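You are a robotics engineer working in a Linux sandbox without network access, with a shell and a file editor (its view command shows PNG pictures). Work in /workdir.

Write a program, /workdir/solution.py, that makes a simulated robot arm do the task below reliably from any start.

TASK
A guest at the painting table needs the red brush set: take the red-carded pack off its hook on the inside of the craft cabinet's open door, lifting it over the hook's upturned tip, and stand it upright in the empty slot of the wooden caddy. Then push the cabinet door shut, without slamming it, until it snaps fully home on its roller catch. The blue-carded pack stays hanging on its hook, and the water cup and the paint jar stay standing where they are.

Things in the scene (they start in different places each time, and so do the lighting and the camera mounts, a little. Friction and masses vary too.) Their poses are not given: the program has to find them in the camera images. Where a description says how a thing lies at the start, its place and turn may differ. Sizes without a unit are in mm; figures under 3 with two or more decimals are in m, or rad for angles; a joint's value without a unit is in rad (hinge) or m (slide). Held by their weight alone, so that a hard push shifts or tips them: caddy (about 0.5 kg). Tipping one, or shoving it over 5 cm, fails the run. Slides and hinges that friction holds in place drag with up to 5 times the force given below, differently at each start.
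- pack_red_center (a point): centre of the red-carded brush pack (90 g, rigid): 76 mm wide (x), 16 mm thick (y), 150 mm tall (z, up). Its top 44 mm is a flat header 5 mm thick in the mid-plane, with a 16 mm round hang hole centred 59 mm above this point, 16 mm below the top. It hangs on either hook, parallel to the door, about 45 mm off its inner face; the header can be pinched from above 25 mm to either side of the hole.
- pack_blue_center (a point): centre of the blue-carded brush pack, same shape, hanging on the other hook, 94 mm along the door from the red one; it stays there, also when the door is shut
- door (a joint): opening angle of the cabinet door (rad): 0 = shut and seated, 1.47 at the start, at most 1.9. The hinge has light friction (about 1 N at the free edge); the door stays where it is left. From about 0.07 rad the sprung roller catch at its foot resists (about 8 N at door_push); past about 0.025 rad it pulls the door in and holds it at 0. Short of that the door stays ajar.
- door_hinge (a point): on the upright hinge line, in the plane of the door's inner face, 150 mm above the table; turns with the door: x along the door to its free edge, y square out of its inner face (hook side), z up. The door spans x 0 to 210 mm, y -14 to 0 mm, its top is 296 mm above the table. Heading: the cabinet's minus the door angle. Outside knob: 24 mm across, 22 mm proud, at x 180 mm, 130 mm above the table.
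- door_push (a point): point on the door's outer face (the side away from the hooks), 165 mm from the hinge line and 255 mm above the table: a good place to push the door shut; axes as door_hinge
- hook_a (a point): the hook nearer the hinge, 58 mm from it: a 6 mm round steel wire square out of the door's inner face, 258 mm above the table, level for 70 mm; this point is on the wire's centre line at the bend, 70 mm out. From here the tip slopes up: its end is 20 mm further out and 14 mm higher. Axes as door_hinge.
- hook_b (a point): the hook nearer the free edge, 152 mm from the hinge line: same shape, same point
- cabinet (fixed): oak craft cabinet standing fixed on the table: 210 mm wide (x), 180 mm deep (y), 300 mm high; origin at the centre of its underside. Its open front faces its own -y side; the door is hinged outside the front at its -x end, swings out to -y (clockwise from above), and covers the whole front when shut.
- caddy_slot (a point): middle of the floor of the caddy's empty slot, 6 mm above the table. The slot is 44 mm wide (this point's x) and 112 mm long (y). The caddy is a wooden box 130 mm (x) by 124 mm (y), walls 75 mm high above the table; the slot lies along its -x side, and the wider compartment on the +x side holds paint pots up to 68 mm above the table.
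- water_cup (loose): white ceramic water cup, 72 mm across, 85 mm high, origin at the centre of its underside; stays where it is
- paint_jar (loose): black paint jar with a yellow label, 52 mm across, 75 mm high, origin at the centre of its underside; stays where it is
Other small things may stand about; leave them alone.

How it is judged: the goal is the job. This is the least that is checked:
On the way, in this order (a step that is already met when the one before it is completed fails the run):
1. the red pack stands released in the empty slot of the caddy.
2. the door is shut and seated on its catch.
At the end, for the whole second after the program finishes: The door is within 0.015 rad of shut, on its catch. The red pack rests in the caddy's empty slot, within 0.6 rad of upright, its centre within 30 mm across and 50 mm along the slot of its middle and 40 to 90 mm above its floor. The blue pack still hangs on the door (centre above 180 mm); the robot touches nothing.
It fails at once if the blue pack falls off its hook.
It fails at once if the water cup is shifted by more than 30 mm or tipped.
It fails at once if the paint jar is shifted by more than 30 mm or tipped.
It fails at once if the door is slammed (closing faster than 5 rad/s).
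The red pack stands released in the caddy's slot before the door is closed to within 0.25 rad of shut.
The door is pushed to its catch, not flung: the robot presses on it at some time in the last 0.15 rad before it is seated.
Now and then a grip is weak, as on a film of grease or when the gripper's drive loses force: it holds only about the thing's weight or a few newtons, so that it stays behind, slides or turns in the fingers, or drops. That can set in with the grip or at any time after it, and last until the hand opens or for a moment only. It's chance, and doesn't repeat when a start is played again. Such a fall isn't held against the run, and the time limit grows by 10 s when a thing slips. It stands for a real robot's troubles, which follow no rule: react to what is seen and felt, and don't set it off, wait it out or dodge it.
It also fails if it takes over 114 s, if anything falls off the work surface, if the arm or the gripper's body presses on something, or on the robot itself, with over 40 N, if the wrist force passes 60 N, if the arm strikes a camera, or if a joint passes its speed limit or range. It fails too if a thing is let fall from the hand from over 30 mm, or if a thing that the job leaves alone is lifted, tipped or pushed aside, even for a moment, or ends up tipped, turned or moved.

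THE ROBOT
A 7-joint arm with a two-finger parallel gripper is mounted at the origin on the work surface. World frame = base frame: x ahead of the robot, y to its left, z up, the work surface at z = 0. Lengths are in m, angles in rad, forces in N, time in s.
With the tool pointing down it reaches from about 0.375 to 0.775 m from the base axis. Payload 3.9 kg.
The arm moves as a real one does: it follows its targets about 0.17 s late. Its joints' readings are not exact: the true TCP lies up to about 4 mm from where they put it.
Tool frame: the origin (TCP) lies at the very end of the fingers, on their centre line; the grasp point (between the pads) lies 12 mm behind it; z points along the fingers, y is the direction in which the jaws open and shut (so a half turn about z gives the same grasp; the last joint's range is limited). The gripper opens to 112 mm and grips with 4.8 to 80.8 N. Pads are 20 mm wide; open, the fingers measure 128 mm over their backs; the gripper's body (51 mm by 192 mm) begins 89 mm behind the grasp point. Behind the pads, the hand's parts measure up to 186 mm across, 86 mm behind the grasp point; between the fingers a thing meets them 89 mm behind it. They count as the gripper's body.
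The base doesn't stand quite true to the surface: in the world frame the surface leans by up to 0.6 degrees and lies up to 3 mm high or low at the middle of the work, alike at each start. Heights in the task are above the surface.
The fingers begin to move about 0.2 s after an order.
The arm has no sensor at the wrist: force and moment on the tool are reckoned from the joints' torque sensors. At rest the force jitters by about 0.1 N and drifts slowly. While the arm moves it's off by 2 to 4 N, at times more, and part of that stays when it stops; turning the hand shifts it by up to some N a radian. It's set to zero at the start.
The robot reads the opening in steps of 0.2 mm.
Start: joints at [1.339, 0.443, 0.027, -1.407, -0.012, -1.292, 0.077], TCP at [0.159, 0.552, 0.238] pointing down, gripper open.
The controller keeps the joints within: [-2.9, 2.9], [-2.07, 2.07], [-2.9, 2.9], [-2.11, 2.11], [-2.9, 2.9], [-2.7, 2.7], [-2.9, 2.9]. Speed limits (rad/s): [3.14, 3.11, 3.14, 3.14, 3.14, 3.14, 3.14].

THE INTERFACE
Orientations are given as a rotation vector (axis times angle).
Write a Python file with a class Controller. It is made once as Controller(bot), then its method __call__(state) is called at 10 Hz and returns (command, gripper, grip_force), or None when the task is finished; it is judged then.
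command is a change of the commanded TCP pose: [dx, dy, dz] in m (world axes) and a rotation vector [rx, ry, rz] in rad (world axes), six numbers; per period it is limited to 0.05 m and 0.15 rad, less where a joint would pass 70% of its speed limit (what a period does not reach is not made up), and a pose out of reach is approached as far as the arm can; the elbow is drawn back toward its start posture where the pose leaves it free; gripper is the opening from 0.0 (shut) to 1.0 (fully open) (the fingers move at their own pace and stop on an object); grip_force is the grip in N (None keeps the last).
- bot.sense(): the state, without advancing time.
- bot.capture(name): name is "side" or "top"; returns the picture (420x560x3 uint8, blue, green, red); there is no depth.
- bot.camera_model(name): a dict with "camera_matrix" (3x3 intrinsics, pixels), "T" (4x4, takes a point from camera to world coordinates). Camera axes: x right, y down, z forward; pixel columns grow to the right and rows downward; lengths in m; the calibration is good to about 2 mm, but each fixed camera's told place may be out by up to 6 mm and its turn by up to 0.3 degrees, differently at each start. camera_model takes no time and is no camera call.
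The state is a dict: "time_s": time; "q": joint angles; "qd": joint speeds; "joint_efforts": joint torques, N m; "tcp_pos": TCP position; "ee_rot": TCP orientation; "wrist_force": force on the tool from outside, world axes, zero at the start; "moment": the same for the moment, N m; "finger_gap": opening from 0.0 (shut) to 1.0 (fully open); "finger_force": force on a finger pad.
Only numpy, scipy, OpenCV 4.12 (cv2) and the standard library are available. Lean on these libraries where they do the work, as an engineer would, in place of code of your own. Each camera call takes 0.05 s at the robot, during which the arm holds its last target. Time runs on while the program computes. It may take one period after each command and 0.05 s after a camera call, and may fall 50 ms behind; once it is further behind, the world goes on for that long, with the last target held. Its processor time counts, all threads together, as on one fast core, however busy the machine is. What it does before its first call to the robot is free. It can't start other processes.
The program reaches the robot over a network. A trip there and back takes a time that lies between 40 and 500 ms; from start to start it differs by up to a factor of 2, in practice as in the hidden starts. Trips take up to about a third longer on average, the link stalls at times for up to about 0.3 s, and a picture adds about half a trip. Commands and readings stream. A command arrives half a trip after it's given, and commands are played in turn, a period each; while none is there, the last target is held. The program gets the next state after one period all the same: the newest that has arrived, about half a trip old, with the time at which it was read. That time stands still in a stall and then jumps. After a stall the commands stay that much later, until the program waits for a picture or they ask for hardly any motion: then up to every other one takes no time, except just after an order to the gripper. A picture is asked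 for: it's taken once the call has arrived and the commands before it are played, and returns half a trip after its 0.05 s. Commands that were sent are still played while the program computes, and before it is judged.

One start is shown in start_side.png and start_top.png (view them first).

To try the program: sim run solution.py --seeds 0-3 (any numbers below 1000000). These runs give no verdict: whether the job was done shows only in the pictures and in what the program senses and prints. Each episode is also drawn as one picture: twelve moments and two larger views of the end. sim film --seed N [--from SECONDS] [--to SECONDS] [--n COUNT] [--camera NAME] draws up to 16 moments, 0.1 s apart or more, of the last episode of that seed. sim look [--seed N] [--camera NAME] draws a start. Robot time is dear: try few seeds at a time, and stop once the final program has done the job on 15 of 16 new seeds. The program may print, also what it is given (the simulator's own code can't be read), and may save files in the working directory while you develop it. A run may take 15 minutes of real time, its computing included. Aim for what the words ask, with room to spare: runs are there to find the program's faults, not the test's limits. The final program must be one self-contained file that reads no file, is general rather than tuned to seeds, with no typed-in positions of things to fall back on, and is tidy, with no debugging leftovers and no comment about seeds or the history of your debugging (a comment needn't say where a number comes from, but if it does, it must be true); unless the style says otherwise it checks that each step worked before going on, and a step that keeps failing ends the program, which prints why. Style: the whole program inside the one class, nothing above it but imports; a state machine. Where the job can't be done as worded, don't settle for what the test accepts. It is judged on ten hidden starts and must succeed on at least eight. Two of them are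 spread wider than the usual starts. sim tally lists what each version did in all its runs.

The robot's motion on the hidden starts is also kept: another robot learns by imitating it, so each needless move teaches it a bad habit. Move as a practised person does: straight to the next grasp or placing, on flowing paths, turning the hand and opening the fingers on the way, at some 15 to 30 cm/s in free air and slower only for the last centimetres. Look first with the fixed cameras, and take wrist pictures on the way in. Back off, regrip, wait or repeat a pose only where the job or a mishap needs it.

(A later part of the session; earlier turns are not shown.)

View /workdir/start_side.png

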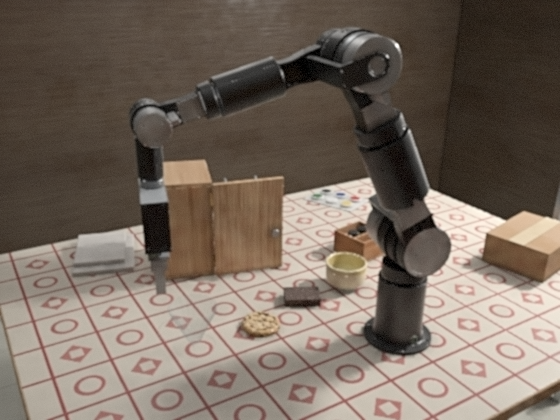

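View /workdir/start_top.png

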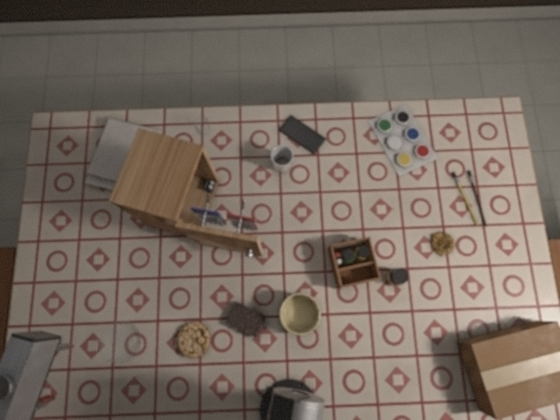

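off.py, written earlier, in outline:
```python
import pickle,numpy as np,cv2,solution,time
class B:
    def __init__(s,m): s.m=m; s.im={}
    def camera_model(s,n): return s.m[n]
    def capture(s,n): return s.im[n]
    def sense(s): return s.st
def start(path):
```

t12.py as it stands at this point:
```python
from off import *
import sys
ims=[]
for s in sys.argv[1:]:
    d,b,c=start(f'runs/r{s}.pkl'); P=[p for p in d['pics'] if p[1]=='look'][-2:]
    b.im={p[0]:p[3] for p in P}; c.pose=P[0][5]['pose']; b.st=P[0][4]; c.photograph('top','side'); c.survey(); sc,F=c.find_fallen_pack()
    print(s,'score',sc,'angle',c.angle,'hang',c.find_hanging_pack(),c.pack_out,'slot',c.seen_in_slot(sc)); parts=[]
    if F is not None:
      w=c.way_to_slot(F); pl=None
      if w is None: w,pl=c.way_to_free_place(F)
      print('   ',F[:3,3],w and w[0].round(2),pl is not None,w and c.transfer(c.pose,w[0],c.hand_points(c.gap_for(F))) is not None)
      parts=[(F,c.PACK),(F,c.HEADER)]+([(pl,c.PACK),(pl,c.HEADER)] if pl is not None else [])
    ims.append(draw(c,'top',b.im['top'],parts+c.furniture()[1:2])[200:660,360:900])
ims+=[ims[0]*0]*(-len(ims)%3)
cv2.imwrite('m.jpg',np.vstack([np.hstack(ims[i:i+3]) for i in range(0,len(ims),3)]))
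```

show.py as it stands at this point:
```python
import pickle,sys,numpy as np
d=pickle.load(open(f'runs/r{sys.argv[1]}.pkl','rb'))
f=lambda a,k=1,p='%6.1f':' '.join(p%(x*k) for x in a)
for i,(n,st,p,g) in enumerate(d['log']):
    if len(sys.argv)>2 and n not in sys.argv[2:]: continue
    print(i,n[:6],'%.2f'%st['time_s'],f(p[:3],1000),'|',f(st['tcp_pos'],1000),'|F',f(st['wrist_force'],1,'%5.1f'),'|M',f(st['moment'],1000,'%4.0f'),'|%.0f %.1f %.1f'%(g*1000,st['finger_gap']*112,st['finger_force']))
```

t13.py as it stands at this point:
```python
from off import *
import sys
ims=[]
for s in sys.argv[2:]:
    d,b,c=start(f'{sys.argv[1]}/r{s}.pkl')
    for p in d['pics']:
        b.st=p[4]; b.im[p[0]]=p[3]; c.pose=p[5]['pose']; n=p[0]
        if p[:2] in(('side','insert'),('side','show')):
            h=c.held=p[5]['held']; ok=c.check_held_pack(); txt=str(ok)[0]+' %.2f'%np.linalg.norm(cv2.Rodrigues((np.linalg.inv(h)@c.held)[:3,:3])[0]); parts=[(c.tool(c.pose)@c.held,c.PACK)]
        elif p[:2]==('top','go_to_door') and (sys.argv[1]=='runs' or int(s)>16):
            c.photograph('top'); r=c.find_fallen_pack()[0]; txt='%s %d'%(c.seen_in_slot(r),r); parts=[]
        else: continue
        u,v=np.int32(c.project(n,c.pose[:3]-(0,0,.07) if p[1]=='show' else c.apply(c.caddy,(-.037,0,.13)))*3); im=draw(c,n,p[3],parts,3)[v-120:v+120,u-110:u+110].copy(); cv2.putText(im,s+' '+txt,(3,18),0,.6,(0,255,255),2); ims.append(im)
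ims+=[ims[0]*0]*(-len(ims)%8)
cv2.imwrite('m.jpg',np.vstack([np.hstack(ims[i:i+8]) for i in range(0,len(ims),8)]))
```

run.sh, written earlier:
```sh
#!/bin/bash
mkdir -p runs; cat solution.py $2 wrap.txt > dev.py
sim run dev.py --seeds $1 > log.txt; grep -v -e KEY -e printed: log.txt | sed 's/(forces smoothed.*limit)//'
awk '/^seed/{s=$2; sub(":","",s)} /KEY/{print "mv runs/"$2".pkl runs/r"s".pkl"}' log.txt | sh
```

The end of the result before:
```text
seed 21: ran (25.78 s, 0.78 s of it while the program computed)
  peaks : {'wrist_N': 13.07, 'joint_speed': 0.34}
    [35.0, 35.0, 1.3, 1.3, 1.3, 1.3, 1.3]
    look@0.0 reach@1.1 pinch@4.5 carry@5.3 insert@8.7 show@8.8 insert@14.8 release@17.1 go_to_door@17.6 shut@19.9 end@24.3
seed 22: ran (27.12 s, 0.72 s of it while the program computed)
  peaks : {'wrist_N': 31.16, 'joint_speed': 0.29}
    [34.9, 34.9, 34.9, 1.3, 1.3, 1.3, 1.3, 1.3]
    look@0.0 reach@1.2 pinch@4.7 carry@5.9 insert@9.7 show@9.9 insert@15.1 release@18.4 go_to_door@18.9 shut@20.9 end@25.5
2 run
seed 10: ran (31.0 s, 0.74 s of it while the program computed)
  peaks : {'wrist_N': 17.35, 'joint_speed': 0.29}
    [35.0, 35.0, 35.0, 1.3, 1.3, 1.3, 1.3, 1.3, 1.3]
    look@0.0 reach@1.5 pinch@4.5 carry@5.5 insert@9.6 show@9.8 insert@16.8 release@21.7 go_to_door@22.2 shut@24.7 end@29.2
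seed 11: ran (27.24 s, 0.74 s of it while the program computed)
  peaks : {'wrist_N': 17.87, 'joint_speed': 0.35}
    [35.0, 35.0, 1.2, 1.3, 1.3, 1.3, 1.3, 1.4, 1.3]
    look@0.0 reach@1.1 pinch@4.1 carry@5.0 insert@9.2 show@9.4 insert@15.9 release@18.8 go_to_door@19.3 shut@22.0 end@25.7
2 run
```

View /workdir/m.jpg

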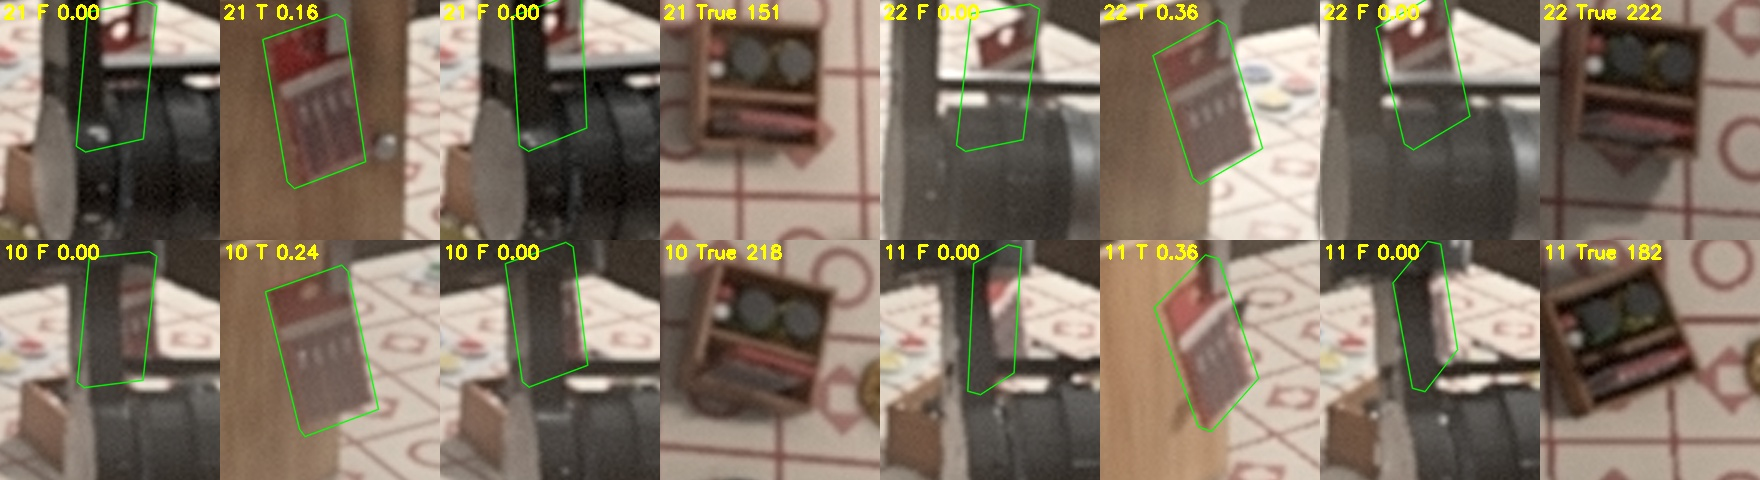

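```bash
cd /workdir; cat > t15.py <<'E'
from off import *
import sys
for f in sys.argv[1:]:
    d,b,c=start(f); p=[p for p in d['pics'] if p[1]=='go_to_door'][-1]
    b.st=p[4]; b.im['top']=p[3]; c.photograph('top'); r=c.find_fallen_pack()[0]; S=[]; cov=solution.Controller.covered
    c.covered=lambda *a:(S.append(cov(c,*a)),S[-1])[1]; c.seen_in_slot(r); print(f[6:-4],'%d/%d'%(max(S),r),end=' | ')
print()
E
python3 t15.py keep/r{1..9}.pkl keep/r12.pkl keep/r11{3,5}.pkl runs/r{10,11,17,18,19,20,21,22}.pkl
cat > h_weak.txt <<'E'

_C0=Controller
class Controller(_C0):
    def command(s,pose=None):
        d,g,f=_C0.command(s,pose)
        if s.state=='pinch' and s.mishaps==0: f=5
        if s.state=='carry' and s.mishaps==1: f=5
        return d,g,f
    def blocked(s): return _C0.blocked(s) or (s.state=='shut' and s.mishaps<3 and s.distance(s.pose,s.pushing(0))<.016)
E
bash run.sh 23-24 h_weak.txt | grep -v drawn; bash run.sh 25-28 h_drop.txt | grep -v drawn; python3 t12.py 23 24 25 26 27 28
```

View /workdir/m.jpg

```text
1 370/189 | 2 361/216 | 3 336/210 | 4 266/147 | 5 305/215 | 6 237/154 | 7 301/209 | 8 261/130 | 9 264/150 | 12 377/224 | 113 235/151 | 115 268/134 | 10 321/218 | 11 312/182 | 17 239/108 | 18 293/205 | 19 367/228 | 20 215/163 | 21 233/151 | 22 385/222 | 
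seed 23: ran (45.81 s, 1.57 s of it while the program computed)
  peaks : {'wrist_N': 29.15, 'joint_speed': 0.38}
    Trying again: the grip on the header is weak.
    Trying again: the pack slipped or caught on the way.
    Trying again: the door did not snap home.
    look@0.0 reach@1.4 pinch@5.0 carry@9.5 stand_back@10.1 look@13.8 reach@15.6 pinch@19.1 carry@20.1 insert@23.0 release@25.7 go_to_door@26.2 shut@27.9 stand_back@31.5 look@35.4 go_to_door@36.9 shut@40.3 end@44.1
seed 24: ran (45.64 s, 1.57 s of it while the program computed)
  peaks : {'wrist_N': 20.78, 'joint_speed': 0.37}
    Trying again: the grip on the header is weak.
    Trying again: the pack slipped or caught on the way.
    Trying again: the door did not snap home.
    look@0.0 reach@1.5 pinch@5.3 carry@9.6 stand_back@10.1 look@14.0 reach@15.7 pinch@19.4 carry@20.4 insert@23.6 release@26.7 go_to_door@27.2 shut@28.8 stand_back@32.4 look@36.2 go_to_door@37.9 shut@41.1 end@44.0
2 run
seed 25: ran (31.43 s, 1.07 s of it while the program computed)
  peaks : {'wrist_N': 23.6, 'joint_speed': 0.38}
    Trying again: the pack slipped or caught on the way.
    look@0.0 reach@1.3 pinch@5.0 carry@6.0 stand_back@6.1 look@9.9 reach@11.4 pinch@15.0 carry@16.0 insert@20.0 release@22.8 go_to_door@23.3 shut@25.7 end@29.8
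seed 26: ran (19.24 s, 1.97 s of it while the program computed)
  peaks : {'wrist_N': 3.24, 'joint_speed': 0.28}
    Trying again: the pack slipped out of the fingers.
    Giving up: the red pack fell where the hand has no room to take it.
    look@0.0 reach@1.3 pinch@4.9 carry@5.9 insert@9.3 stand_back@9.5 look@15.1 end@16.5
seed 27: ran (28.34 s, 0.97 s of it while the program computed)
  peaks : {'wrist_N': 12.54, 'joint_speed': 0.25}
    Trying again: the pack slipped or caught on the way.
    look@0.0 reach@1.2 pinch@4.5 carry@5.6 stand_back@5.8 look@9.3 reach@10.7 pinch@13.9 carry@14.8 insert@18.1 release@20.6 go_to_door@21.1 shut@23.0 end@26.8
seed 28: ran (52.23 s, 1.32 s of it while the program computed)
  peaks : {'wrist_N': 14.47, 'joint_speed': 0.32}
    Trying again: the pack slipped or caught on the way.
    Trying again: the pack did not go into the slot.
    look@0.0 reach@1.3 pinch@4.2 carry@5.1 stand_back@8.2 look@12.4 pick_up@13.8 insert@21.9 show@29.3 insert@36.1 release@42.3 go_to_door@43.3 shut@46.7 end@50.5
4 run
23 score 267.36258 angle 0.15149544399188308 hang False 0.016 slot True
Traceback (most recent call last):
  File "/workdir/t12.py", line 11, in <module>
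    print('   ',F[:3,3],w and w[0].round(2),pl is not None,w and c.transfer(c.pose,w[0],c.hand_points(c.gap_for(F))) is not None)
                                                                 ~~~~~~~~~~^^^^^^^^^^^^^^^^^^^^^^^^^^^^^^^^^^^^^^^^^
  File "/workdir/solution.py", line 445, in transfer
    hand = self.hand_points(gap)
  File "/workdir/solution.py", line 462, in hand_points
    finger = self.lattice(((-0.01, gap / 2, -0.09), (0.01, gap / 2 + 0.008, -0.001)))
  File "/workdir/solution.py", line 591, in lattice
    axes = [np.linspace(low, high, int((high - low) / 0.03) + 2) for low, high in zip(*box)]
                                   ~~~^^^^^^^^^^^^^^^^^^^^^
TypeError: only length-1 arrays can be converted to Python scalars
```

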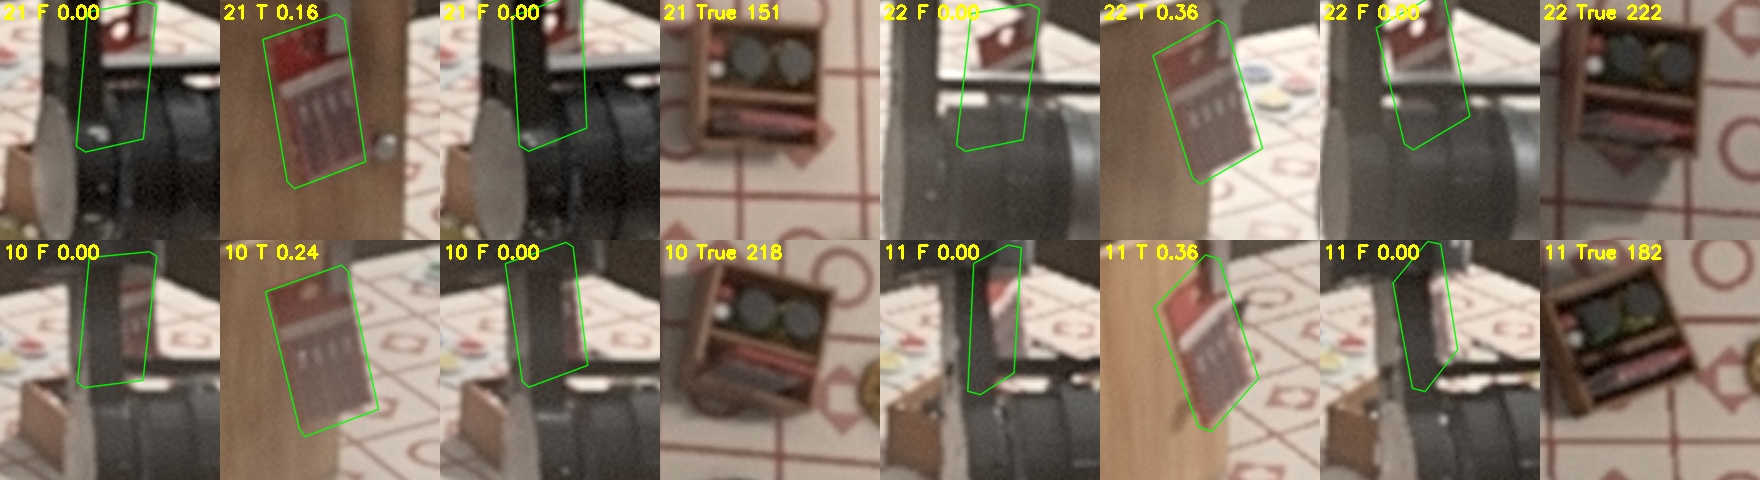

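```bash
cd /workdir; for s in 25 27; do python3 show.py $s pinch carry stand_back | cut -c1-16,38- | sed -n 8,22p; echo; done; python3 show.py 28 insert release | cut -c1-84,102- | awk 'NR%4==0'; sed -i 's/c.hand_points(c.gap_for(F))/c.gap_for(F)/' t12.py; python3 t12.py 24 26 28; cp m.jpg f.jpg; python3 t13.py runs 28 25 27
```

View /workdir/f.jpg

View /workdir/m.jpg

```text
45 pinch 5.70  6 605.0   36.6  238.6 |F  -0.4   0.0   2.4 |M   50 -228   12 |0 29.7 0.0
46 pinch 5.79  6 605.1   36.6  238.3 |F  -0.6   0.1   2.8 |M   49 -255   25 |0 19.5 0.0
47 pinch 5.89  6 605.4   36.6  238.1 |F  -1.1   0.5   2.3 |M   34 -371  -47 |0 7.1 5.9
48 carry 6.00  6 605.7   36.6  238.0 |F  -2.1   0.8   5.2 |M   34  -49  100 |0 4.8 34.9
49 stand_ 6.09    606.0   36.6  237.8 |F  -1.6   1.0   3.3 |M  -84 -235  101 |29 4.8 26.2
50 stand_ 6.20    605.5   36.7  237.4 |F  -0.8   1.0   1.6 |M  -87 -242   77 |29 5.0 2.4
51 stand_ 6.30    605.5   36.7  238.3 |F  -1.1   0.7   1.9 |M  -72 -286   76 |29 5.0 2.3
52 stand_ 6.38    605.5   36.6  239.0 |F  -0.9   0.1   1.5 |M   -6 -217   45 |29 5.0 2.3
53 stand_ 6.50    604.4   36.7  240.0 |F  -1.2  -0.2   0.5 |M   38  -75   -6 |29 5.0 2.3
54 stand_ 6.60    605.3   36.9  241.2 |F  -0.7  -0.9  -0.9 |M   84  -93  -43 |29 4.8 35.0
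55 stand_ 6.71    606.2   37.3  241.8 |F  -1.6  -0.4  -0.1 |M   40 -203   14 |29 9.9 0.0
56 stand_ 6.81    606.6   37.6  241.8 |F  -1.9  -0.0   0.6 |M   23 -265   35 |29 21.4 0.0
57 stand_ 6.91    606.8   37.5  241.8 |F  -2.0  -0.2   0.5 |M   24 -255   33 |29 27.9 0.0
58 stand_ 7.01    607.1   37.5  242.4 |F  -1.7   0.5   0.1 |M  -64 -271   72 |29 28.6 0.0
59 stand_ 7.10    605.7   37.4  246.0 |F  -1.8   0.7  -0.4 |M  -90 -196   91 |29 28.8 0.0

42 pinch 5.29  5 517.3   70.9  238.2 |F  -0.2   1.9   2.0 |M  377    1    7 |0 33.1 0.0
43 pinch 5.38  5 517.4   70.4  237.7 |F  -0.2   2.0   1.6 |M  399    7   21 |0 24.5 0.0
44 pinch 5.48  5 517.9   70.0  237.6 |F  -0.7   2.1   1.3 |M  414  106   43 |0 12.4 0.0
45 carry 5.59  5 518.2   69.8  237.4 |F  -0.5   2.6   4.3 |M  600  -76    5 |0 4.8 34.9
46 carry 5.67  5 518.4   69.8  237.6 |F  -0.6   2.5   0.2 |M  439   93   41 |0 4.8 34.9
47 stand_ 5.78    518.2   69.7  238.2 |F  -0.3   2.6   0.8 |M  438   24   34 |29 5.0 12.9
48 stand_ 5.88    518.3   69.6  239.2 |F  -0.3   2.6  -0.0 |M  439   46   40 |29 5.0 10.3
49 stand_ 5.99    518.3   69.5  239.8 |F   0.4   2.4  -0.5 |M  414  -70    9 |29 5.0 10.3
50 stand_ 6.08    517.9   69.5  240.0 |F   0.8   2.7  -0.5 |M  465 -113   -8 |29 5.0 10.3
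51 stand_ 6.18    518.3   69.2  240.5 |F  -0.7   2.2  -0.5 |M  381  134   29 |29 5.0 10.3
52 stand_ 6.29    521.8   68.1  241.8 |F  -1.4   2.8  -0.6 |M  509  269   85 |29 5.0 10.3
53 stand_ 6.38    523.0   67.8  242.9 |F  -1.4   2.4  -0.9 |M  390  288   88 |29 5.1 0.0
54 stand_ 6.49    524.0   69.1  243.1 |F  -1.4   1.6  -0.1 |M  265  297   78 |29 15.5 0.0
55 stand_ 6.58    524.1   70.2  242.7 |F  -1.7   1.4   0.0 |M  232  341   73 |29 25.1 0.0
56 stand_ 6.69    524.2   71.2  242.8 |F  -1.1   1.3  -0.4 |M  208  247   61 |29 28.6 0.0

197 insert 22.74  573.6 -306.7  178.7 |  574.2 -305.6  193.6 |F  -2.1   3.3  -0.8 |M0 15.8 34.6
201 insert 23.13  573.6 -306.7  116.4 |  574.9 -304.8  189.0 |F  -1.6   3.9  -0.1 |M0 16.0 14.9
205 insert 23.54  573.6 -306.7   92.5 |  573.9 -306.2  135.6 |F  -1.5   3.5  -0.6 |M0 16.0 14.9
209 insert 23.94  573.6 -306.7   91.5 |  573.8 -306.4   98.1 |F  -1.1   3.4  -0.4 |M0 16.0 14.9
213 insert 24.33  573.6 -306.7   90.8 |  573.9 -306.4   92.3 |F  -1.9   3.0  -0.7 |M0 16.0 14.9
217 insert 24.74  573.6 -306.7   89.9 |  574.2 -306.3   90.5 |F  -2.4   2.9  -0.2 |M0 16.0 14.9
221 insert 25.14  573.6 -306.7   88.2 |  573.6 -306.4   89.4 |F  -1.6   3.8  -0.4 |M0 16.0 14.9
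225 insert 25.53  573.6 -306.7   86.2 |  573.4 -306.4   88.4 |F  -2.0   3.3  -0.7 |M0 16.0 14.9
229 insert 25.93  573.6 -306.7   84.2 |  573.9 -306.3   87.8 |F  -1.9   3.0  -1.6 |M0 16.0 14.9
233 insert 26.34  573.6 -306.7   82.3 |  574.0 -306.3   86.6 |F  -2.1   2.8  -1.8 |M0 16.0 14.9
237 insert 26.74  573.6 -306.7   80.3 |  574.2 -306.3   85.6 |F  -2.2   3.0  -1.3 |M0 16.0 14.9
241 insert 27.14  573.6 -306.7   78.3 |  573.3 -306.4   82.2 |F  -1.5   3.6  -1.5 |M0 16.0 14.9
245 insert 27.54  573.6 -306.7   81.4 |  573.6 -307.0   81.4 |F  -1.9   5.8   6.1 |M0 16.0 14.9
249 insert 28.45  573.6 -306.7  125.2 |  574.1 -307.5   81.4 |F  -1.9   8.1  13.3 |M|0 15.8 35.0
253 insert 28.83  573.6 -306.7  193.6 |  573.2 -306.5   98.1 |F  -0.0   4.8  -2.9 |M0 15.8 35.0
257 insert 29.24  573.6 -306.7  205.2 |  573.4 -307.0  172.1 |F  -2.2   3.1  -4.6 |M0 15.8 35.0
318 insert 36.91  566.7 -333.1  190.1 |  566.9 -332.9  203.7 |F  -1.0   3.0   0.7 |M0 15.8 35.0
322 insert 37.30  566.7 -333.1  150.5 |  567.1 -332.9  200.0 |F  -2.2   3.0   0.4 |M0 16.0 15.0
326 insert 37.71  569.3 -323.2  116.4 |  566.5 -333.3  163.7 |F  -1.0   2.8   1.1 |M0 16.0 15.0
330 insert 38.11  573.6 -306.7   97.8 |  566.8 -331.4  124.8 |F  -0.2   2.7  -0.4 |M0 16.0 15.0
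334 insert 38.51  573.6 -306.7   91.7 |  570.7 -308.1   96.3 |F  -2.8   4.3  -1.2 |M0 16.0 15.0
338 insert 38.91  573.6 -306.7   91.0 |  573.1 -307.6   93.0 |F  -1.7   4.6  -2.0 |M0 16.0 15.0
342 insert 39.29  573.6 -306.7   90.3 |  574.0 -306.9   93.3 |F  -1.3   4.4  -2.1 |M0 16.0 15.0
346 insert 39.70  573.6 -306.7   88.8 |  575.8 -304.1   90.9 |F  -2.8   2.9  -1.4 |M0 16.0 15.0
350 insert 40.10  573.6 -306.7   86.8 |  574.1 -306.2   89.1 |F  -0.7   4.5  -0.7 |M0 16.0 15.0
354 insert 40.51  573.6 -306.7   84.8 |  573.5 -306.4   87.5 |F  -0.7   3.9  -0.5 |M0 16.0 15.0
358 insert 40.91  573.6 -306.7   82.8 |  573.6 -306.4   86.2 |F  -1.3   3.5  -0.1 |M0 16.0 15.0
362 insert 41.31  573.6 -306.7   80.9 |  573.8 -306.3   85.0 |F  -1.2   3.7  -0.7 |M0 16.0 15.0
366 insert 41.70  573.6 -306.7   78.9 |  573.9 -306.3   83.9 |F  -1.0   2.8  -0.7 |M0 16.0 15.0
370 insert 42.11  573.6 -306.7   76.9 |  573.8 -306.6   81.4 |F  -2.1   4.4   3.2 |M0 16.0 15.0
374 releas 43.00  573.6 -306.7   81.1 |  574.1 -307.6   81.4 |F  -1.4   6.4  11.3 |M|40 16.0 15.0
24 score 138.03773 angle 0.05297487697422871 hang False 0.066 slot True
    [ 0.41449251 -0.16299689  0.095     ] [ 0.42 -0.17  0.1  -1.29  0.    0.8 ] False True
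26 score 1005.27094 angle 1.4484385355271185 hang True 0.054 slot False
    [ 0.46472792 -0.1955544   0.008     ] None False None
28 score 317.5907 angle 1.4526505078479304 hang False 0.046 slot False
    [ 0.65713326 -0.00864736  0.038     ] [ 0.66 -0.02  0.04 -1.29  0.    0.6 ] False True
```

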